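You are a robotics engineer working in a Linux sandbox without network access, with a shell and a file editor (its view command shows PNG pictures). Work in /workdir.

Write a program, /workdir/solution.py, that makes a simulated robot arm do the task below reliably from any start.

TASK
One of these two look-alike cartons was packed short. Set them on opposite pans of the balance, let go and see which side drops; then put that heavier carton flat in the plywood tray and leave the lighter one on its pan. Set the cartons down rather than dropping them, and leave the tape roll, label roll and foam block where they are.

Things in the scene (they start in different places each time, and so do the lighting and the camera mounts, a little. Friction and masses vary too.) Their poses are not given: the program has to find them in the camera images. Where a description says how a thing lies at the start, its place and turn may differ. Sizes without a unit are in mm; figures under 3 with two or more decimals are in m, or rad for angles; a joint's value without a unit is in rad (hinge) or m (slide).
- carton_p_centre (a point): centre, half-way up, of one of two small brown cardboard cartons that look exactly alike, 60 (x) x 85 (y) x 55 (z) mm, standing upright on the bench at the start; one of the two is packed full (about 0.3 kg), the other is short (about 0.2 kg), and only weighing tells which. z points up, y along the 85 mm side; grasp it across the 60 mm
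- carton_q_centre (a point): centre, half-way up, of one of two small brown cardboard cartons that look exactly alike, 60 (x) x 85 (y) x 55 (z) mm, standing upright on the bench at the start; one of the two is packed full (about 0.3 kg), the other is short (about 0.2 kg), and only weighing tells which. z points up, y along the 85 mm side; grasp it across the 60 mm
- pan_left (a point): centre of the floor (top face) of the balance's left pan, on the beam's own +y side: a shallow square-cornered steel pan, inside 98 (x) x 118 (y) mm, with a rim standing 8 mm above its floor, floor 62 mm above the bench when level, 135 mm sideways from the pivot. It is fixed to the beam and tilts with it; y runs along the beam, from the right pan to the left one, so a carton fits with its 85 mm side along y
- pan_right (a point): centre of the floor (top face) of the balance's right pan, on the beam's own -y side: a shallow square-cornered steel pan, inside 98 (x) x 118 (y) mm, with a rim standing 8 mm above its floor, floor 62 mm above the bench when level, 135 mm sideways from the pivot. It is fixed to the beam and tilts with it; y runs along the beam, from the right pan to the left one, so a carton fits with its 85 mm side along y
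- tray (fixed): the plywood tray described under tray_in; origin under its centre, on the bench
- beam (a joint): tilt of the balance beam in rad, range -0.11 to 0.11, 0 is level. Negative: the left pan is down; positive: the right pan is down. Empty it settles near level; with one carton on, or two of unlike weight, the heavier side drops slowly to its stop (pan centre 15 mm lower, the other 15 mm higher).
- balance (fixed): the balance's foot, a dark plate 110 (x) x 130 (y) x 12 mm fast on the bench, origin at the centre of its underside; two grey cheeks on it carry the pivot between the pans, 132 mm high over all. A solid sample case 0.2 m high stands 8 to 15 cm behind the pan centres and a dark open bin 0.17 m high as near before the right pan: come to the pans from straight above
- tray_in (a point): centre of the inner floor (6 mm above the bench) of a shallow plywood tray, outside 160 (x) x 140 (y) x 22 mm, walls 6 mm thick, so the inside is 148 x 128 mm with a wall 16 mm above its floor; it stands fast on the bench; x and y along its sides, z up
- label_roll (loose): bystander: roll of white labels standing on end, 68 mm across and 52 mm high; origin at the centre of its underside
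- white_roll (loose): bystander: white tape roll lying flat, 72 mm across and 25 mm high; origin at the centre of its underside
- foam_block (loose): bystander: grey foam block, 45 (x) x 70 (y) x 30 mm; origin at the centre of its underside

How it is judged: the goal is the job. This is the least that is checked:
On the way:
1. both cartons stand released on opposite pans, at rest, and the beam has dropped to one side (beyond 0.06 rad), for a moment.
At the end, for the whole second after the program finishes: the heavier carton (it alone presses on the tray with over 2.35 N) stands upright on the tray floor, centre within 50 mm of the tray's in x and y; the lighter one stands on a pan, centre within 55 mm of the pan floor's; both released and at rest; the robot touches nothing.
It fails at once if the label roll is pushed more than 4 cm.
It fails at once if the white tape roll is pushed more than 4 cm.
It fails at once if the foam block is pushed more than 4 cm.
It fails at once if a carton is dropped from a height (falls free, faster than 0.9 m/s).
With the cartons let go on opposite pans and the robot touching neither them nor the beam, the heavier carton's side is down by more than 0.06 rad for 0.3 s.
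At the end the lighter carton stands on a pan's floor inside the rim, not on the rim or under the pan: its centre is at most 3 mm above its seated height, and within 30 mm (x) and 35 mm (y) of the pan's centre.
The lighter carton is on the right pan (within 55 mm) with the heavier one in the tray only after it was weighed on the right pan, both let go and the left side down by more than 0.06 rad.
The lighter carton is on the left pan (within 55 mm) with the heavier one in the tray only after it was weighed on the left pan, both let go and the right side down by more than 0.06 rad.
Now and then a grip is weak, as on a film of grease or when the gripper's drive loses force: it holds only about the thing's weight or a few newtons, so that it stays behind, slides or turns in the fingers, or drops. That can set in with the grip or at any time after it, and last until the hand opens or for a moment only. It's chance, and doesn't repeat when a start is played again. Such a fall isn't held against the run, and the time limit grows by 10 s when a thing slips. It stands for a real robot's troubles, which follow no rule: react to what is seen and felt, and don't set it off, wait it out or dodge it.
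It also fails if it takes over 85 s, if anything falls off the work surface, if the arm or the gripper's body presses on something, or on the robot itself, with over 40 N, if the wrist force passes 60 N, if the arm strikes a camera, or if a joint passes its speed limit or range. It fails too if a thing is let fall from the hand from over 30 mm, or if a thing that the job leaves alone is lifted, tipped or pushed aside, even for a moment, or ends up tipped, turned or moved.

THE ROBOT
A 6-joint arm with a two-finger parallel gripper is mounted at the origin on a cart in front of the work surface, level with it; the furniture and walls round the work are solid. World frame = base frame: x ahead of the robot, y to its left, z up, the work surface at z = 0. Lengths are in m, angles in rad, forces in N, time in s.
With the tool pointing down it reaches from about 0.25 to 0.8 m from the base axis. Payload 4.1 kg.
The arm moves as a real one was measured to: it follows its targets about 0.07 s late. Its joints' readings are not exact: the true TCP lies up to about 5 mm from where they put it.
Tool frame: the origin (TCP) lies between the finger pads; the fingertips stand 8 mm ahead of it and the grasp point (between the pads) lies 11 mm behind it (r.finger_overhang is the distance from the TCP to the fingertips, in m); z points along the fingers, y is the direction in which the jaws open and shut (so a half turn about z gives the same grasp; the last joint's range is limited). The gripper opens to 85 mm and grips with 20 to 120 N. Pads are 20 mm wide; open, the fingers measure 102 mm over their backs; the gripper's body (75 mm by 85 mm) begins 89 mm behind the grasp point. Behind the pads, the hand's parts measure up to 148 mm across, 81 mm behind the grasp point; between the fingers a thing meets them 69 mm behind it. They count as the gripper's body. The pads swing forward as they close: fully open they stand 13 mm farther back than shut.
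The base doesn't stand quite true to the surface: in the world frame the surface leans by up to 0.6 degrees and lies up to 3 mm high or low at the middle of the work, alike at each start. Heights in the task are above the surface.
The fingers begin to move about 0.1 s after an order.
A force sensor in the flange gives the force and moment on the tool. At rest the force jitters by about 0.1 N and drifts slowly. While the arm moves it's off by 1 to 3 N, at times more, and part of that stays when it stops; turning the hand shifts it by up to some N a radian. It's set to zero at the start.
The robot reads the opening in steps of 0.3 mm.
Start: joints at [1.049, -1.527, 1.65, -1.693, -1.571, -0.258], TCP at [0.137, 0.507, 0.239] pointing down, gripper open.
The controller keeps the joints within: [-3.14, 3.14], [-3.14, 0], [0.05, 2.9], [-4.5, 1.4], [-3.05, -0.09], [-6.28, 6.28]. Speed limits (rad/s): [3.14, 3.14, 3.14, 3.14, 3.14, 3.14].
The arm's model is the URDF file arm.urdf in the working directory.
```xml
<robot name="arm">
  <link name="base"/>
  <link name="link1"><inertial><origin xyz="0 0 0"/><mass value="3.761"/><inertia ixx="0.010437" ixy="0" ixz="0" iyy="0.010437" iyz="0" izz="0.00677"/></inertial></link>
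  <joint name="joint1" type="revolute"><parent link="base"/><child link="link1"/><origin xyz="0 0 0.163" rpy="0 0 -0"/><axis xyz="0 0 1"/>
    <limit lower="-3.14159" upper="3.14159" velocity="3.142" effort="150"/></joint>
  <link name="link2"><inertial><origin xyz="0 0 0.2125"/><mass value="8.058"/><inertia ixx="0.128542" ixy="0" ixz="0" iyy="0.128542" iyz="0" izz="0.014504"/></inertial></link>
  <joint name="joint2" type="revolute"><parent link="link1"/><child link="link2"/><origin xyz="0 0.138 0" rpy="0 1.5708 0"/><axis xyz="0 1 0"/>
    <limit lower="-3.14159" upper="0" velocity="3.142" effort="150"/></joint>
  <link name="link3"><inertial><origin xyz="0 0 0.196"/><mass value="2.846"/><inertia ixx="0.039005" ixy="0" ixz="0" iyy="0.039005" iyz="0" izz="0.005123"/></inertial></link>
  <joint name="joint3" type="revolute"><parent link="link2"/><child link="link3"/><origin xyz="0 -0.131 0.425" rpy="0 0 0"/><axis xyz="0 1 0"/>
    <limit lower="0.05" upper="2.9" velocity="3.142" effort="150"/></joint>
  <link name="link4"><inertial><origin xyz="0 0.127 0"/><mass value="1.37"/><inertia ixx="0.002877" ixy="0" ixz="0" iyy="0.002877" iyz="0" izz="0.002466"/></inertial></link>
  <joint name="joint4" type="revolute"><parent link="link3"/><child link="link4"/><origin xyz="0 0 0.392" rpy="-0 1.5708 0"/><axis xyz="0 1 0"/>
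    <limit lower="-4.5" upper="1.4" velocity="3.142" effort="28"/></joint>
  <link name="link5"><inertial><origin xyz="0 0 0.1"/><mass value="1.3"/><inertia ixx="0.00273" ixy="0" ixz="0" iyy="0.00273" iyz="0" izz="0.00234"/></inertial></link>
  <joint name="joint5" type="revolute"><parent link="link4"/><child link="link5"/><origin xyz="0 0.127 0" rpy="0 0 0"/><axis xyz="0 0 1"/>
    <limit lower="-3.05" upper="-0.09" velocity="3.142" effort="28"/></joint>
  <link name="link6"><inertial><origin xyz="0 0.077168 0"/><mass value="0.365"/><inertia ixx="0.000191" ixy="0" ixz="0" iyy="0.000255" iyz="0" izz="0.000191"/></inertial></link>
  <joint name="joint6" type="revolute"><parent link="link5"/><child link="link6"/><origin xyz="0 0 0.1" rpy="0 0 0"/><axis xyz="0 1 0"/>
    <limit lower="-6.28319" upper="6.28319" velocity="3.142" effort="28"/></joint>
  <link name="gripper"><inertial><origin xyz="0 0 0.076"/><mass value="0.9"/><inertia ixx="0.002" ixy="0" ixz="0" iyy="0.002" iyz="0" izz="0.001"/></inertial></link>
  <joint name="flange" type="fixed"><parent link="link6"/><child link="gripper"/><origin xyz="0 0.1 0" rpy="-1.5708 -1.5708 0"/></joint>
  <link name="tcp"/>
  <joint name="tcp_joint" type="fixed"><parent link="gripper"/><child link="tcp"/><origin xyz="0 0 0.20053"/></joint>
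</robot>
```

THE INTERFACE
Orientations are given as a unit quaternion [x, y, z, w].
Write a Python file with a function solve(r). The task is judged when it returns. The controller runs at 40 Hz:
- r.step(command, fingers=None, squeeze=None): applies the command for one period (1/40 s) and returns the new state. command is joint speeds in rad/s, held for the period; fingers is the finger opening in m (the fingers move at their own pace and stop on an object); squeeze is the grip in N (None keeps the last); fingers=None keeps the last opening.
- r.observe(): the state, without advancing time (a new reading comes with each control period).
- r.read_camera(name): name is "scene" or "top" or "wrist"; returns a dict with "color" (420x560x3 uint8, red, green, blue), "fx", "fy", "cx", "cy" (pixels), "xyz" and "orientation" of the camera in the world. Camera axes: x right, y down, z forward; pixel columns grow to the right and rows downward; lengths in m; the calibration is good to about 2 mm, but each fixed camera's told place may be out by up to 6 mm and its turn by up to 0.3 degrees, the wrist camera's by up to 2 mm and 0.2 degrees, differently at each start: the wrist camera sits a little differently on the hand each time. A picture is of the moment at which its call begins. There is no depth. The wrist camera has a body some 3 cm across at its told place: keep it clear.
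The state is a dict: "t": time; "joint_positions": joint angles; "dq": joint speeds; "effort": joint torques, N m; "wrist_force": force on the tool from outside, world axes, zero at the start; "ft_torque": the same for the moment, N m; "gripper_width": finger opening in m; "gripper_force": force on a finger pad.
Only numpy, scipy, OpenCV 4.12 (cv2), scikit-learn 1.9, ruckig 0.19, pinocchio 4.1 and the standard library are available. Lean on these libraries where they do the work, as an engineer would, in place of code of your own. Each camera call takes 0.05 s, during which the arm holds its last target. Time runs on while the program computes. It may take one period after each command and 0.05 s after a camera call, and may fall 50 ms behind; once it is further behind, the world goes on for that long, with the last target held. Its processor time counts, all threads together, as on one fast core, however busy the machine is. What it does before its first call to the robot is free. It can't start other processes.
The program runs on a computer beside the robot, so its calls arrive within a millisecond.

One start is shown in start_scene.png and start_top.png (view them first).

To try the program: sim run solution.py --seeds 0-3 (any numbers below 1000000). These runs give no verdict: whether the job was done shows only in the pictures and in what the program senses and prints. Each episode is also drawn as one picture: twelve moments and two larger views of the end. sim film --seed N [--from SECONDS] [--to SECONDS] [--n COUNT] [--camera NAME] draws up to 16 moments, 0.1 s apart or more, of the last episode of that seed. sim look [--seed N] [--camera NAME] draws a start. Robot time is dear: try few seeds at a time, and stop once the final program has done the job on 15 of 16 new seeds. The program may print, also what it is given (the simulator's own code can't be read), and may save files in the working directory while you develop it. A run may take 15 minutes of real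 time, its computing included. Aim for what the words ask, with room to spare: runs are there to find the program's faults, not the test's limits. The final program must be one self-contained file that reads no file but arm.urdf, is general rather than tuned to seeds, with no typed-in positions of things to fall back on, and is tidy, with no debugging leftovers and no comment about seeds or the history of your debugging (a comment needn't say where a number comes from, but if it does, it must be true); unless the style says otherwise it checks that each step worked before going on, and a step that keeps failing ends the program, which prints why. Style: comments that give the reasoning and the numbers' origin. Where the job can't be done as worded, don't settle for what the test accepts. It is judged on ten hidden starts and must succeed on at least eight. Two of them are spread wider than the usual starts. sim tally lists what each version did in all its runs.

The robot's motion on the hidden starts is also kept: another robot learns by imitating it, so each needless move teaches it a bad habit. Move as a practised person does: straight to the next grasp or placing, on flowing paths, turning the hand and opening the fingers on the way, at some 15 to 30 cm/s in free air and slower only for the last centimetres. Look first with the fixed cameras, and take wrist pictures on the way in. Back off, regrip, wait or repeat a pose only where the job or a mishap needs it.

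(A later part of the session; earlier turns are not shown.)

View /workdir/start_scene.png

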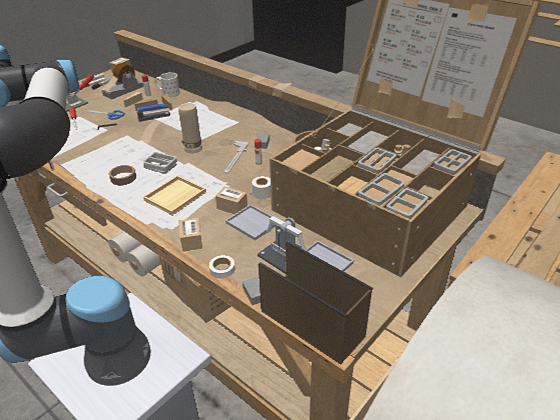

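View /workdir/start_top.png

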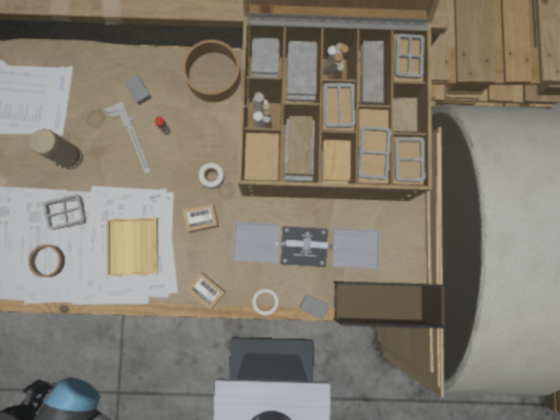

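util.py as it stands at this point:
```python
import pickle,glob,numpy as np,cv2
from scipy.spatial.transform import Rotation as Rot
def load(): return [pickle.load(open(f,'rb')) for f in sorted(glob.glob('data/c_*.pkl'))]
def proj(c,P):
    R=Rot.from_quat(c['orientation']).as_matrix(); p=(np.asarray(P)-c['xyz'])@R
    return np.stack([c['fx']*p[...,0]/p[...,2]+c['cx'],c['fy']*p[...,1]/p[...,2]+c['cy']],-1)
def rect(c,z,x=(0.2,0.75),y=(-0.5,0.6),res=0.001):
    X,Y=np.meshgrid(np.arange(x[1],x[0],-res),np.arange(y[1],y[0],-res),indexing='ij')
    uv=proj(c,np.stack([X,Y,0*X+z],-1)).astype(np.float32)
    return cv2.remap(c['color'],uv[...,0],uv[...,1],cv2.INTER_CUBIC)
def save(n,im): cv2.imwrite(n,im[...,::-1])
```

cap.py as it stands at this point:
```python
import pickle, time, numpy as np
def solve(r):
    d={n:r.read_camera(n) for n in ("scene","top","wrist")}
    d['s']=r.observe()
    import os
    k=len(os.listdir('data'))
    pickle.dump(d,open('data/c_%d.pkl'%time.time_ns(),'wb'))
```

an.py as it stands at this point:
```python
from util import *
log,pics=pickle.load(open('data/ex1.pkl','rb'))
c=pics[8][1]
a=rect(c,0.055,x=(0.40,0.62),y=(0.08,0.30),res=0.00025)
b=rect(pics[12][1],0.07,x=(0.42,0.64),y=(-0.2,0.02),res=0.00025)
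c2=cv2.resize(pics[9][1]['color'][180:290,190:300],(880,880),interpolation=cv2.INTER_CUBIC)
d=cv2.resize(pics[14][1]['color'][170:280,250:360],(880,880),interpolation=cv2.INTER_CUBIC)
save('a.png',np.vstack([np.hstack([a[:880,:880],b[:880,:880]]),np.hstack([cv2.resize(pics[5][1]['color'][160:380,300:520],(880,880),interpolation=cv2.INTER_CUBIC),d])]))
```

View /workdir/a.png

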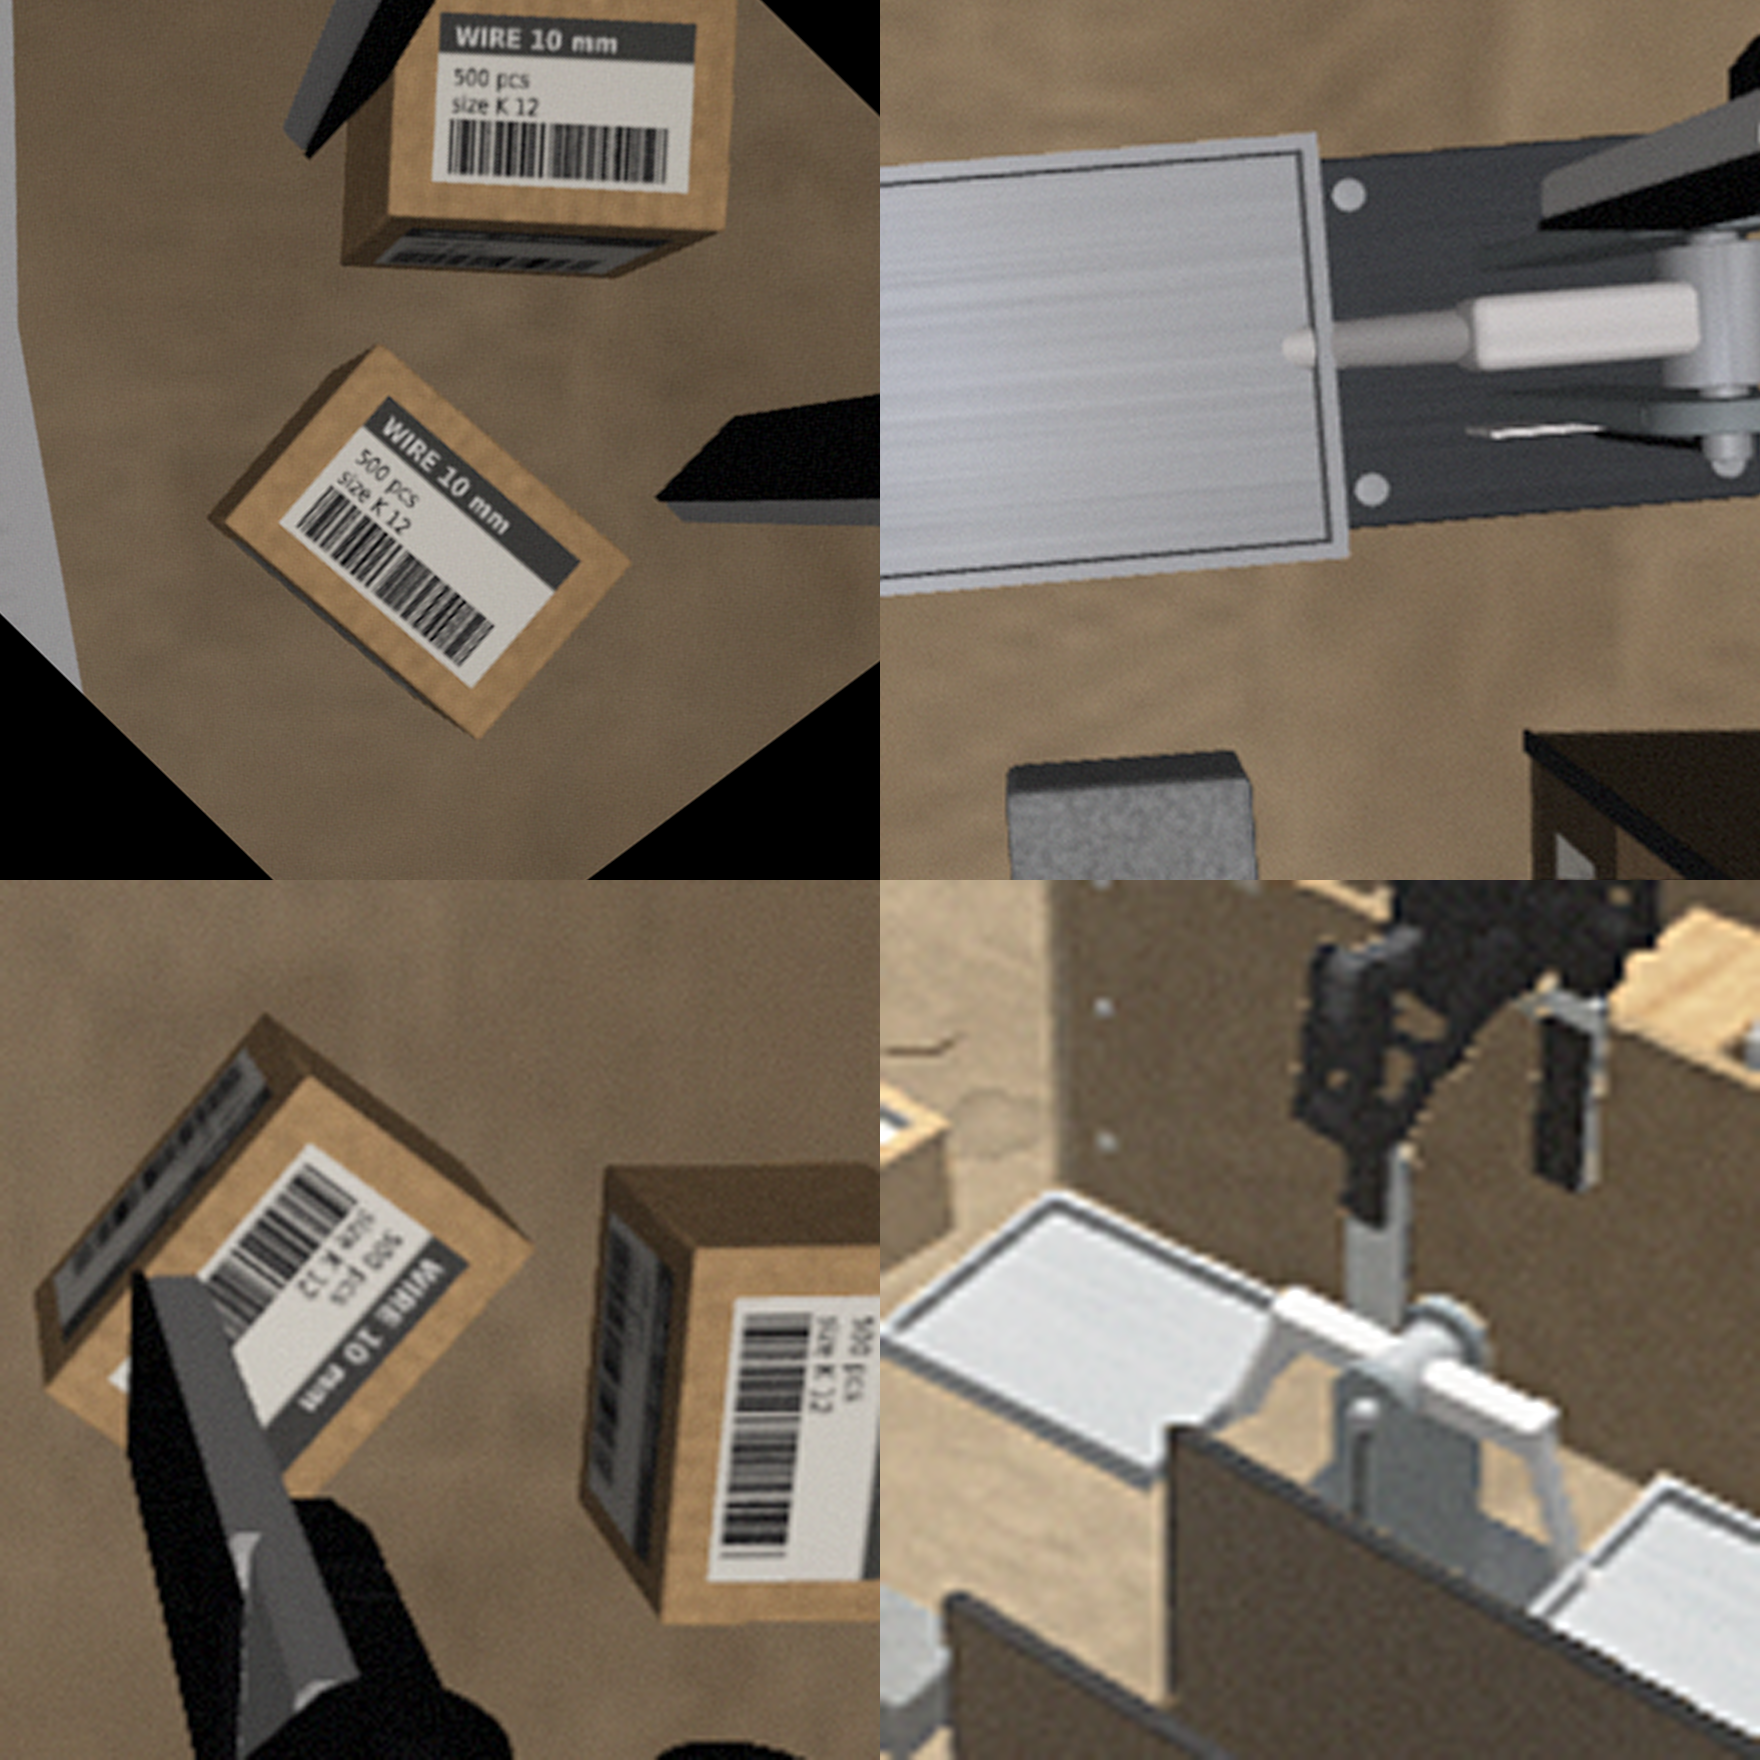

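```bash
cd /workdir; cat > det.py <<'E'
from util import *
import time
cv2.setNumThreads(1)
def plan(c,z,res,x=(0.25,0.8),y=(-0.55,0.65)):
    xs=np.arange(x[0],x[1],res); ys=np.arange(y[0],y[1],res)
    X,Y=np.meshgrid(xs,ys,indexing='ij')
    uv=proj(c,np.stack([X,Y,0*X+z],-1)).astype(np.float32)
    return cv2.remap(c['color'].astype(np.float32),uv[...,0],uv[...,1],cv2.INTER_LINEAR),xs,ys
def paint(rects,bg,half,yaw,res):
    n=[int(h/res) for h in half]; k=3
    X,Y=np.meshgrid(*[(np.arange((2*m+1)*k)-(2*m+1)*k/2+.5)*res/k for m in n],indexing='ij')
    u=np.cos(yaw)*X+np.sin(yaw)*Y; v=-np.sin(yaw)*X+np.cos(yaw)*Y
    im=np.empty(X.shape+(3,),np.float32); im[:]=bg
    for (x0,x1,y0,y1),col in rects: im[(u>x0)&(u<x1)&(v>y0)&(v<y1)]=col
    return cv2.GaussianBlur(cv2.resize(im,(2*n[1]+1,2*n[0]+1),interpolation=cv2.INTER_AREA),(0,0),0.7)
def feat(im): return np.stack([im.mean(-1),1.5*(im[...,2]-im[...,0])],-1)
def search(c,z,res,rects,bg,half,yaws,n):
    im,xs,ys=plan(c,z,res); im=feat(im); S=[]
    for a in yaws:
        t=feat(paint(rects,bg,half,a,res)); S.append(cv2.matchTemplate(im,t,cv2.TM_CCOEFF_NORMED))
    S=np.array(S); B=S.max(0); out=[]
    for _ in range(n):
        i,j=np.unravel_index(B.argmax(),B.shape); out.append((xs[i+t.shape[0]//2],ys[j+t.shape[1]//2],yaws[S[:,i,j].argmax()],B[i,j]))
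        cv2.circle(B,(int(j),int(i)),int(0.05/res),-1,-1)
    return np.array(out)
CART=[((-.03,.03,-.0425,.0425),(185,150,105)),((-.021,.021,-.0325,.0325),(205,205,200)),((.011,.021,-.0325,.0325),(85,85,85)),((-.0195,-.0055,-.027,.0285),(110,110,110))]
BAL=[((-.053,.053,.072,.198),(160,165,175)),((-.053,.053,-.198,-.072),(160,165,175)),((-.053,.053,-.063,.063),(80,85,95)),((-.008,.008,-.06,.06),(180,180,180))]
TRAY=[((-.08,.08,-.07,.07),(190,165,105))]
BENCH=(150,130,100)
if __name__=='__main__':
  np.set_printoptions(precision=3,suppress=True,linewidth=200)
  for k,d in enumerate(load()):
    c=d['top'];t=time.process_time()
    a=search(c,.055,.003,CART,BENCH,(.04,.04),np.radians(np.arange(0,360,10)),3)
    b=search(c,.06,.005,BAL,BENCH,(.11,.22),np.radians(np.arange(-30,31,3)),2)
    e=search(c,.02,.005,TRAY,(180,180,180),(.1,.1),np.radians(np.arange(-90,90,6)),2)
    print(k,a[:2].ravel(),a[2,3].round(2),'|',b[0],b[1,3].round(2),'|',e[0],e[1,3].round(2),round(time.process_time()-t,2))
E
python3 det.py
```

```text
0 [0.559 0.206 2.269 0.91  0.373 0.245 0.    0.865] 0.76 | [ 0.53  -0.095 -0.105  0.933] 0.68 | [0.51  0.435 0.    0.964] 0.51 0.5
1 [ 0.583  0.236  4.363  0.863  0.394 -0.088  5.585  0.712] 0.71 | [ 0.53  -0.11   0.     0.878] 0.65 | [0.545 0.425 0.105 0.945] 0.51 0.47
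2 [0.52  0.194 0.    0.913 0.637 0.185 0.349 0.851] 0.72 | [ 0.535 -0.195  0.052  0.852] 0.62 | [0.48  0.43  0.105 0.963] 0.53 0.46
3 [0.484 0.191 5.585 0.917 0.592 0.158 0.    0.908] 0.77 | [ 0.555 -0.16   0.052  0.87 ] 0.62 | [0.52  0.435 0.    0.975] 0.51 0.46
4 [0.526 0.134 5.585 0.921 0.661 0.197 0.349 0.871] 0.7 | [ 0.525 -0.105  0.     0.877] 0.63 | [0.53  0.415 0.209 0.974] 0.5 0.47
5 [0.451 0.161 6.109 0.956 0.559 0.155 2.443 0.913] 0.72 | [ 0.53  -0.115  0.105  0.9  ] 0.61 | [ 0.515  0.435 -0.105  0.945] 0.5 0.93
6 [0.508 0.176 3.491 0.925 0.631 0.233 4.538 0.883] 0.66 | [ 0.55  -0.095  0.052  0.842] 0.59 | [0.48  0.39  0.    0.962] 0.5 1.19
7 [0.394 0.188 0.698 0.928 0.508 0.224 0.349 0.914] 0.66 | [ 0.565 -0.045  0.     0.752] 0.51 | [0.515 0.42  0.105 0.96 ] 0.52 1.25
8 [0.508 0.137 2.269 0.944 0.571 0.245 5.585 0.93 ] 0.68 | [ 0.56  -0.215 -0.105  0.8  ] 0.56 | [0.525 0.42  0.105 0.979] 0.52 1.29
9 [0.553 0.128 4.887 0.874 0.61  0.224 1.047 0.871] 0.75 | [ 0.51  -0.105  0.052  0.9  ] 0.64 | [0.515 0.41  0.    0.929] 0.51 1.22
10 [0.436 0.206 2.443 0.919 0.613 0.176 1.047 0.871] 0.77 | [ 0.535 -0.095 -0.105  0.919] 0.62 | [0.48  0.395 0.    0.945] 0.53 1.25
11 [0.523 0.236 6.109 0.924 0.652 0.254 2.443 0.9  ] 0.73 | [ 0.545 -0.21  -0.157  0.912] 0.66 | [0.5   0.41  0.105 0.961] 0.53 1.3
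12 [0.532 0.179 6.109 0.946 0.388 0.224 5.236 0.871] 0.76 | [ 0.545 -0.115  0.209  0.904] 0.61 | [0.495 0.425 0.209 0.968] 0.51 1.29
13 [0.535 0.164 1.92  0.932 0.397 0.236 0.698 0.918] 0.68 | [ 0.525 -0.08   0.209  0.907] 0.64 | [0.505 0.4   0.105 0.958] 0.5 1.36
14 [0.469 0.164 5.585 0.93  0.676 0.194 4.189 0.889] 0.64 | [ 0.555 -0.09  -0.052  0.917] 0.62 | [ 0.545  0.425 -0.209  0.971] 0.5 1.33
15 [0.619 0.191 0.873 0.906 0.388 0.23  5.76  0.895] 0.68 | [0.53  0.055 0.157 0.882] 0.58 | [ 0.51   0.43  -0.105  0.964] 0.51 0.81
16 [0.373 0.203 6.109 0.875 0.664 0.236 0.524 0.862] 0.68 | [ 0.55  -0.13   0.052  0.772] 0.56 | [ 0.47   0.42  -0.209  0.955] 0.5 1.12
17 [0.409 0.176 3.142 0.919 0.523 0.194 1.222 0.876] 0.73 | [ 0.56  -0.13  -0.052  0.832] 0.6 | [0.51  0.405 0.105 0.972] 0.51 1.65
18 [0.403 0.131 2.793 0.94  0.532 0.245 0.175 0.916] 0.74 | [ 0.54  -0.2    0.157  0.864] 0.65 | [0.52  0.43  0.    0.917] 0.5 0.98
19 [0.505 0.23  6.109 0.952 0.613 0.164 1.745 0.936] 0.72 | [ 0.545 -0.165 -0.105  0.874] 0.62 | [0.53  0.44  0.    0.961] 0.5 0.81
20 [0.592 0.179 3.491 0.939 0.472 0.176 5.76  0.926] 0.67 | [ 0.515 -0.155  0.209  0.864] 0.59 | [ 0.51   0.395 -0.209  0.979] 0.49 0.78
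21 [0.643 0.194 2.443 0.934 0.436 0.155 4.538 0.924] 0.68 | [ 0.54  -0.07  -0.052  0.884] 0.63 | [ 0.48   0.415 -0.105  0.969] 0.52 0.89
22 [0.556 0.239 2.269 0.923 0.406 0.179 4.712 0.894] 0.71 | [ 0.515 -0.06   0.105  0.917] 0.63 | [ 0.52   0.44  -0.209  0.965] 0.5 1.34
23 [0.418 0.146 5.061 0.912 0.529 0.218 1.745 0.876] 0.67 | [ 0.54  -0.195  0.     0.905] 0.62 | [0.5   0.425 0.105 0.959] 0.51 1.16
```

```bash
cd /workdir; cat > cap.py <<'E'
import pickle, time
def solve(r):
    d={n:r.read_camera(n) for n in ("scene","top")}
    f='data/c_%d.pkl'%time.time_ns(); pickle.dump(d,open(f,'wb')); print(f)
E
sim run cap.py --seeds 24-59 > cap.log; grep -E "^seed|data/" cap.log | paste - - | awk '{print $2,$NF}' | tr -d : > seedmap.txt; head -3 seedmap.txt
python3 -c "
from util import *
D=[(l.split()[0],pickle.load(open(l.split()[1],'rb'))) for l in open('seedmap.txt')]
ims=[]
for s,d in D:
  im=rect(d['top'],0.06,x=(0.32,0.78),y=(-0.46,0.55),res=0.002); cv2.putText(im,s,(5,20),0,0.7,(255,0,0),2); ims.append(im)
save('m0.png',np.vstack([np.hstack(ims[i:i+4]) for i in range(0,36,4)]))
"
```

View /workdir/m0.png

```text
24 data/c_1799215565658646039.pkl
25 data/c_1799215566134411078.pkl
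26 data/c_1799215565748195568.pkl
```

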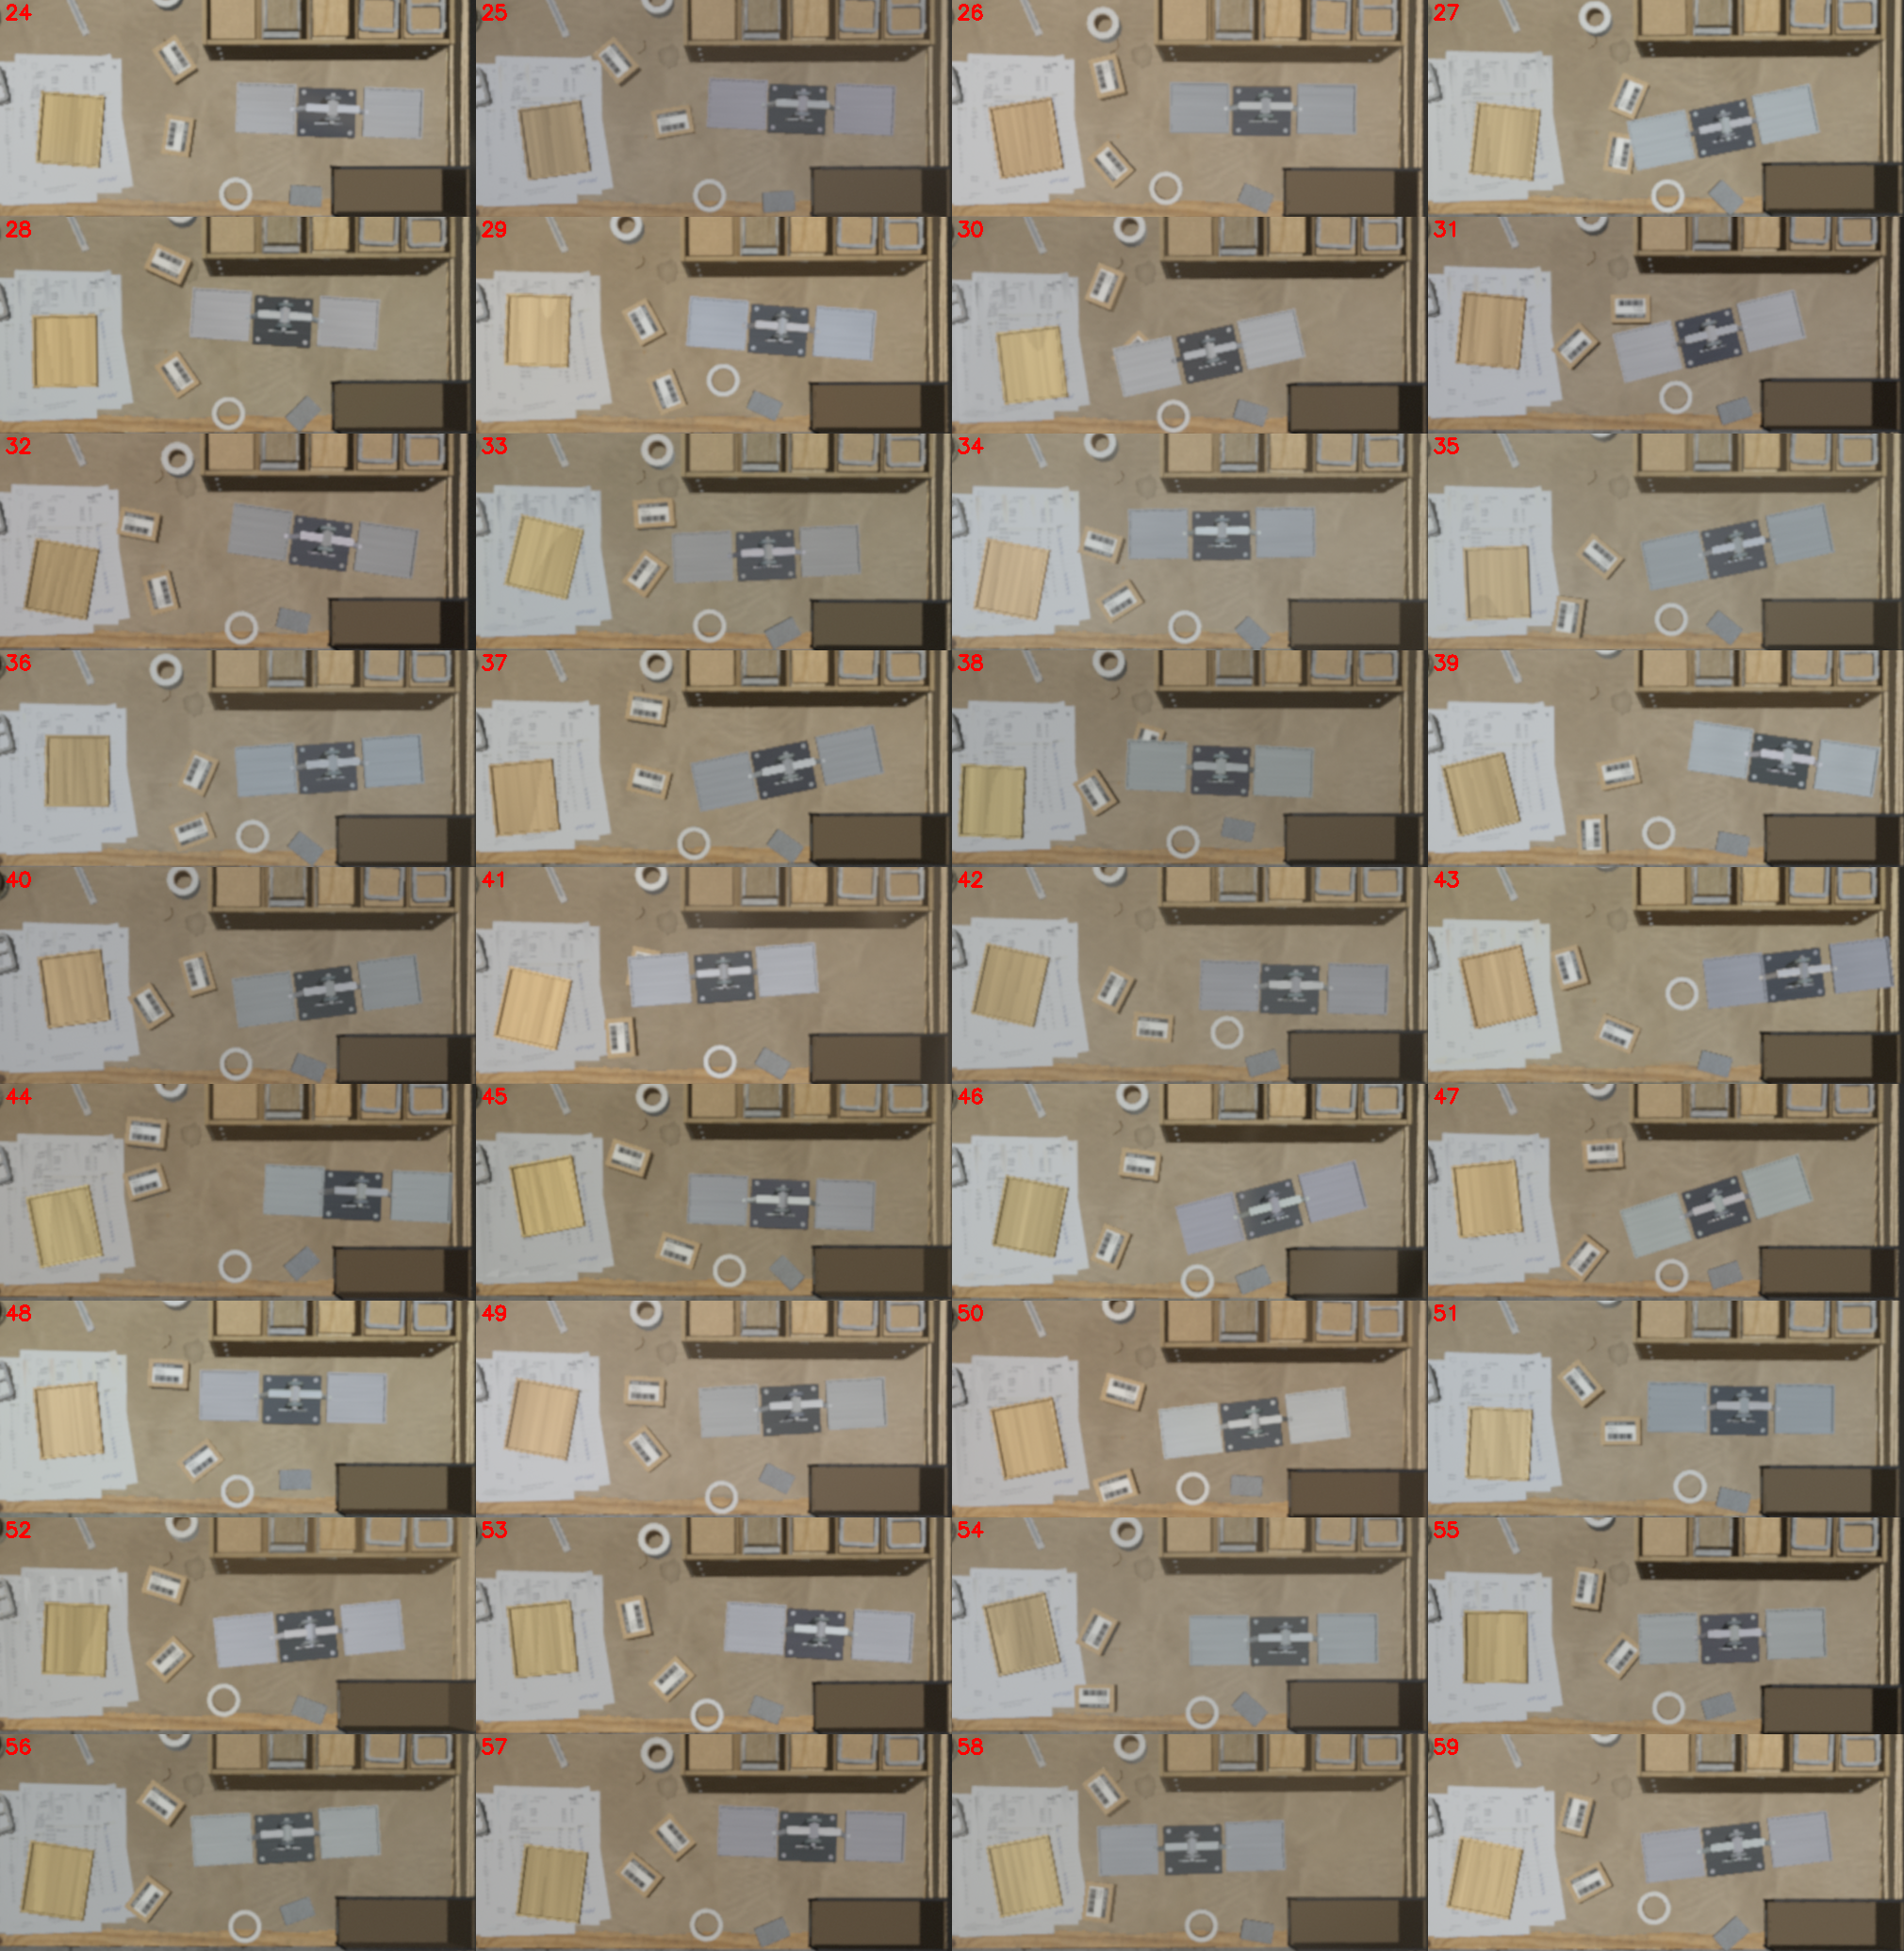

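```bash
cd /workdir; cat >> util.py <<'E'
def seed(s):
    m=dict(l.split() for l in open('seedmap.txt')); return pickle.load(open(m[str(s)],'rb'))
def crop(c,P,h,size=480):
    u,v=proj(c,np.array(P)); k=size/(2*h)
    return cv2.warpAffine(c['color'],np.array([[k,0,size/2-k*u],[0,k,size/2-k*v]]),(size,size),flags=cv2.INTER_CUBIC)
E
python3 -c "
from util import *
save('a.png',np.vstack([np.hstack([crop(seed(s)[n],(0.53,0.16,0.04),50) for s in (27,30,38,41)]) for n in ('top','scene')]))
"
```

View /workdir/a.png

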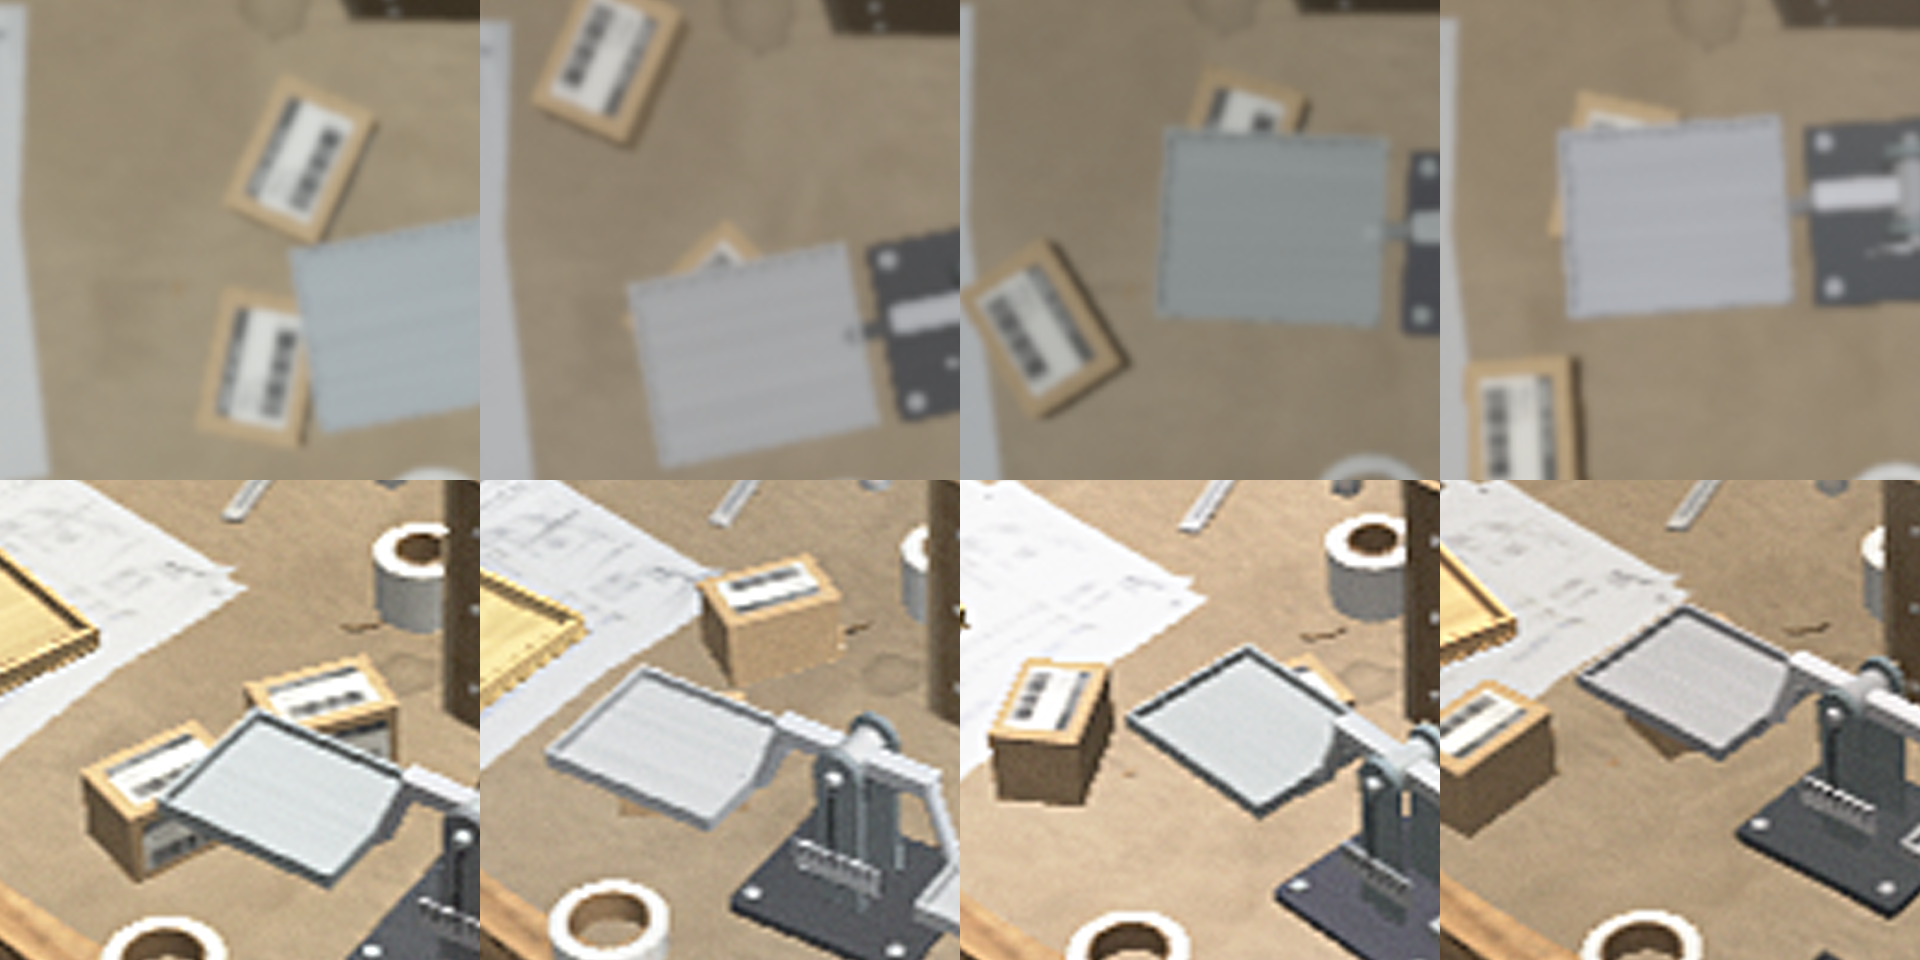

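```bash
cd /workdir; cat > p1.py <<'E'
import itertools
from collections import namedtuple

import cv2
import numpy as np
import pinocchio as pin
import ruckig
from scipy.spatial.transform import Rotation

cv2.setNumThreads(1)

# ---------------------------------------------------------------- the things
CARTON = np.array([0.030, 0.0425, 0.0275])
LABEL = (0.0213, 0.0325)
PAN = (0.053, 0.063)
PAN_ARM, PAN_FLOOR, PAN_RIM, PAN_UNDER = 0.135, 0.062, 0.070, 0.058
PIVOT = 0.116
BEAM_STOP = 0.11
LEFT, RIGHT = 1, -1
TRAY = np.array([0.080, 0.070, 0.011])
TRAY_FLOOR = 0.006
EX, EY, EZ = np.eye(3)

Box = namedtuple("Box", "pose half")

def frame(xyz=(0, 0, 0), turn=(0, 0, 0)):
    pose = np.eye(4)
    pose[:3, :3] = pin.exp3(np.array(turn, float))
    pose[:3, 3] = xyz
    return pose

def apply(pose, points):
    return points @ pose[:3, :3].T + pose[:3, 3]

def into(pose, points):
    return (points - pose[:3, 3]) @ pose[:3, :3]

def nudged(pose, step):
    out = frame(turn=step[3:6]) @ pose
    out[:3, 3] = pose[:3, 3] + step[:3]
    return out

def beam_frame(balance, tilt):
    return balance @ frame(PIVOT * EZ, tilt * EX) @ frame(-PIVOT * EZ)

Edges = namedtuple("Edges", "point inward facing contrast")
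GREY_INSIDE, BROWN_INSIDE = (0.0, 1.0), (0.5, -0.7)

def outline(centre, u, v, contrast, depth=0.0, pitch=0.005):
    normal = np.cross(u, v) / np.linalg.norm(np.cross(u, v))
    rows = []
    for out, along in ((u, v), (-u, v), (v, u), (-v, u)):
        inward = -out / np.linalg.norm(out)
        count = int(2 * np.linalg.norm(along) / pitch)
        for point in centre + out + np.outer(np.linspace(-0.88, 0.88, count), along):
            if depth:
                rows.append((point, inward, inward, contrast))
                rows.append((point - depth * normal, inward, -inward, contrast))
            else:
                rows.append((point, inward, normal, contrast))
    return Edges(*map(np.array, zip(*rows)))

def joined(*parts):
    return Edges(*map(np.concatenate, zip(*parts)))

def moved(edges, pose):
    turn = pose[:3, :3].T
    return Edges(apply(pose, edges.point), edges.inward @ turn, edges.facing @ turn, edges.contrast)

CARTON_EDGES = joined(outline(CARTON[2] * EZ, CARTON[0] * EX, CARTON[1] * EY, BROWN_INSIDE),
                      outline(CARTON[2] * EZ, LABEL[0] * EX, LABEL[1] * EY, GREY_INSIDE))
PAN_EDGES = joined(*(outline(side * PAN_ARM * EY + PAN_RIM * EZ, PAN[0] * EX, PAN[1] * EY, GREY_INSIDE,
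                             PAN_RIM - PAN_UNDER, 0.008) for side in (LEFT, RIGHT)))
FOOT_EDGES = outline(0.012 * EZ, 0.055 * EX, 0.065 * EY, GREY_INSIDE, 0.012, 0.008)
TRAY_EDGES = outline(2 * TRAY[2] * EZ, TRAY[0] * EX, TRAY[1] * EY, (0.0, -1.0), 2 * TRAY[2], 0.008)

def balance_edges(balance, tilt):
    return joined(moved(FOOT_EDGES, balance), moved(PAN_EDGES, beam_frame(balance, tilt)))

class View:
    def __init__(self, shot, shift=0.0, blockers=()):
        self.eye = np.asarray(shot["xyz"]) + shift
        self.axes = Rotation.from_quat(shot["orientation"]).as_matrix()
        self.focal = np.array([shot["fx"], shot["fy"]])
        self.centre = np.array([shot["cx"], shot["cy"]])
        self.image = cv2.GaussianBlur(channels(shot["color"]), (0, 0), 0.7)
        self.blockers = list(blockers)

    def pixels(self, points):
        local = (points - self.eye) @ self.axes
        return self.centre + self.focal * local[..., :2] / np.maximum(local[..., 2:], 1e-3)

    def sample(self, pixels):
        return cv2.remap(self.image, pixels.astype(np.float32), None, cv2.INTER_LINEAR, borderMode=cv2.BORDER_REPLICATE)

    def sees(self, points, boxes=()):
        pixels = self.pixels(points)
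        seen = np.all((pixels > 3) & (pixels < np.array(self.image.shape[1::-1]) - 4), -1)
        for pose, half in [*self.blockers, *boxes]:
            eye = into(pose, self.eye)
            ray = into(pose, points) - eye + 1e-9
            a, b = (-half - eye) / ray, (half - eye) / ray
            enter, leave = np.minimum(a, b).max(-1), np.maximum(a, b).min(-1)
            seen &= (enter > leave) | (enter > 0.995) | (leave < 0)
        return seen

def channels(rgb):
    return cv2.transform(np.asarray(rgb, np.float32), np.array([[1 / 3, 1 / 3, 1 / 3], [-1.5, 0, 1.5]]))

Fit = namedtuple("Fit", "step share count")

def fit_edges(view, model, spread, search=None, boxes=()):
    spread = np.array(spread, float)
    step = np.zeros(len(spread))
    for stage in range(4):
        edges = model(step)
        if stage < 2:
            sight = view.eye - edges.point
            use = (edges.facing * sight).sum(1) > 0
            use &= view.sees(edges.point, boxes)
            if use.sum() < 12:
                return Fit(step, 0.0, 0)
        point, inward, contrast = edges.point[use], edges.inward[use], edges.contrast[use]
        pixel = view.pixels(point)
        normal = view.pixels(point + 1e-3 * inward) - pixel
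        along = view.pixels(point + 1e-3 * edges.along[use]) - pixel
        along /= np.linalg.norm(along, axis=1, keepdims=True)
        normal -= along * (along * normal).sum(1, keepdims=True)
        normal /= np.linalg.norm(normal, axis=1, keepdims=True) + 1e-9
        if stage < 2:
            slope = np.stack([((view.pixels(model(step + d).point[use]) - pixel) * normal).sum(1) * 1e4
                              for d in 1e-4 * np.eye(len(step))], 1)
        coarse = stage == 0 and search is not None
        if coarse:
            trials = np.stack(np.meshgrid(*[np.linspace(-s, s, n) if n > 1 else [0.0] for s, n in zip(spread, search)]), -1).reshape(-1, len(step))
            offsets = np.rint(trials @ slope.T).astype(int)
        reach = np.abs(offsets).max() + 1 if coarse else 4
        line = np.arange(-reach - 1, reach + 2)
        profile = view.sample(pixel[:, None] + line[:, None] * normal[:, None])
        value = (profile * contrast[:, None]).sum(2) / (profile[..., 0].mean(1, keepdims=True) + 20)
        rise = value[:, 2:] - value[:, :-2]
        rows = np.arange(len(rise))
        if coarse:
            gain = cv2.blur(np.clip(rise, 0, 0.25), (3, 1))
            step = trials[gain[rows, offsets + reach].sum(1).argmax()]
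            continue
        peak = rise[:, 1:-1].argmax(1) + 1
        before, top, after = rise[rows, peak - 1], rise[rows, peak], rise[rows, peak + 1]
        found = (top > 0.07) & (top >= before) & (top >= after)
        error = peak - reach + 0.5 * (before - after) / np.minimum(before - 2 * top + after, -1e-6)
        change = np.zeros(len(step))
        for scale in (2.0, 1.0, 0.6):
            weight = found / (1 + ((error - slope @ change) / scale) ** 2)
            change = np.linalg.solve(slope.T * weight @ slope + np.diag(4 / spread ** 2),
                                     slope.T @ (weight * error) - 4 * step / spread ** 2)
        step = step + change
    good = found & (np.abs(error - slope @ change) < 1.0)
    global DBG; DBG=(pixel,good,error-slope@change,use)
    return Fit(step, good.mean(), good.sum())
E
python3 - <<'E'
s=open('/workdir/p1.py').read()
s=s.replace('"point inward facing contrast"','"point inward along facing contrast"')
s=s.replace("        count = int(2","        tangent = along / np.linalg.norm(along)\n        count = int(2")
s=s.replace("inward, inward, contrast","inward, tangent, inward, contrast").replace("inward, -inward, contrast","inward, tangent, -inward, contrast").replace("inward, normal, contrast","inward, tangent, normal, contrast")
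s=s.replace("edges.inward @ turn, edges.facing","edges.inward @ turn, edges.along @ turn, edges.facing")
open('/workdir/p1.py','w').write(s)
E
cat > an.py <<'E'
from util import *
import p1,time
from p1 import *
np.set_printoptions(precision=4,suppress=True,linewidth=200)
log,pics=pickle.load(open('data/ex1.pkl','rb'))
def draw(im):
    px,g,e,_=p1.DBG
    for p,k in zip(px,g): cv2.circle(im,(int(p[0]*2+.5),int(p[1]*2+.5)),1,(0,255,0) if k else (255,0,0),-1)
ims=[]
for i in (0,1,5,6,7,8,11,12,13):
    n,c,_,_=pics[i]; v=View(c); im=cv2.resize(c['color'],None,fx=2,fy=2)
    for x,y,a in ((0.484,0.191,5.585),(0.592,0.158,0)):
        T=frame((x,y,.0275),a*EZ); t=time.process_time()
        f=fit_edges(v,lambda s:moved(CARTON_EDGES,nudged(T,s)),(.016,.016,.01 if n=='wrist' else 1e-4,.001,.001,.1),(13,13,1,1,1,3))
        if f.count: print(i,n,'carton',T[:3,3]+f.step[:3],a+f.step[5],round(f.share,2),f.count,round(time.process_time()-t,4)); draw(im)
    if i in (7,8):
        def m(s): 
            e=joined(outline(CARTON[2]*EZ,CARTON[0]*EX,CARTON[1]*EY,BROWN_INSIDE),outline(CARTON[2]*EZ+s[8]*EX+s[9]*EY,(LABEL[0]+s[6])*EX,(LABEL[1]+s[7])*EY,GREY_INSIDE)); return moved(e,nudged(T,s))
        T=frame((0.484,0.191,.0275),5.585*EZ)
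        f=fit_edges(v,m,(.016,.016,.01,.001,.001,.1,.003,.003,.003,.003),(13,13,1,1,1,3,1,1,1,1)); print('   label',f)
    T=frame((.555,-.16,0),.052*EZ)
    f=fit_edges(v,lambda s:balance_edges(nudged(T,s),s[6]),(.016,.016,.01 if n=='wrist' else 1e-4,.001,.001,.04,.03),(13,13,1,1,1,3,1))
    if f.count: print(i,n,'bal',T[:3,3]+f.step[:3],f.step[5:],round(f.share,2),f.count); draw(im)
    T=frame((.52,.435,0),0*EZ)
    f=fit_edges(v,lambda s:moved(TRAY_EDGES,nudged(T,s)),(.016,.016,.01 if n=='wrist' else 1e-4,.001,.001,.08),(13,13,1,1,1,5))
    if f.count: print(i,n,'tray',T[:3,3]+f.step[:3],f.step[5:],round(f.share,2),f.count); draw(im)
    ims.append(im)
save('a.png',np.vstack([np.hstack([ims[0],ims[4]]),np.hstack([ims[7],ims[8]])]))
E
python3 an.py
```

View /workdir/a.png

```text
0 top carton [0.4834 0.1926 0.0275] 5.554961951035952 1.0 100 0.0236
0 top carton [0.5924 0.1576 0.0275] -0.05750574501767325 1.0 100 0.0132
0 top bal [ 0.5563 -0.1619 -0.    ] [0.0089 0.0046] 0.89 152
0 top tray [ 0.5184  0.4374 -0.    ] [0.0097] 0.96 71
1 scene carton [0.4797 0.1928 0.0275] 5.555202533702101 1.0 100 0.0332
1 scene carton [0.5888 0.1577 0.0275] -0.047853967462077346 1.0 100 0.0133
1 scene bal [ 0.5521 -0.1646  0.    ] [0.0013 0.0192] 0.53 90
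1 scene tray [ 0.5167  0.4407 -0.    ] [0.0121] 1.0 74
5 wrist carton [0.4842 0.1928 0.0248] 5.568627010735671 0.82 82 0.0396
5 wrist carton [0.5944 0.1597 0.0257] -0.04695464340368991 0.99 99 0.0381
5 wrist tray [ 0.5155  0.4401 -0.0025] [0.0334] 1.0 27
6 wrist carton [0.4836 0.1918 0.024 ] 5.572035678821213 1.0 100 0.0159
6 wrist carton [0.5938 0.1587 0.0256] -0.046969795772821135 1.0 100 0.0166
6 wrist bal [ 0.5536 -0.1622  0.0039] [-0.0033  0.0062] 0.5 8
7 wrist carton [0.4835 0.1915 0.0236] 5.571697647446555 1.0 100 0.0185
7 wrist carton [0.5937 0.1585 0.0257] -0.04698872091035293 1.0 100 0.0123
Traceback (most recent call last):
  File "/workdir/an.py", line 20, in <module>
    f=fit_edges(v,m,(.016,.016,.01,.001,.001,.1,.003,.003,.003,.003),(13,13,1,1,1,3,1,1,1,1)); print('   label',f)
  File "/workdir/p1.py", line 124, in fit_edges
    point, inward, contrast = edges.point[use], edges.inward[use], edges.contrast[use]
                              ~~~~~~~~~~~^^^^^
IndexError: boolean index did not match indexed array along axis 0; size of axis is 98 but size of corresponding boolean axis is 100
```

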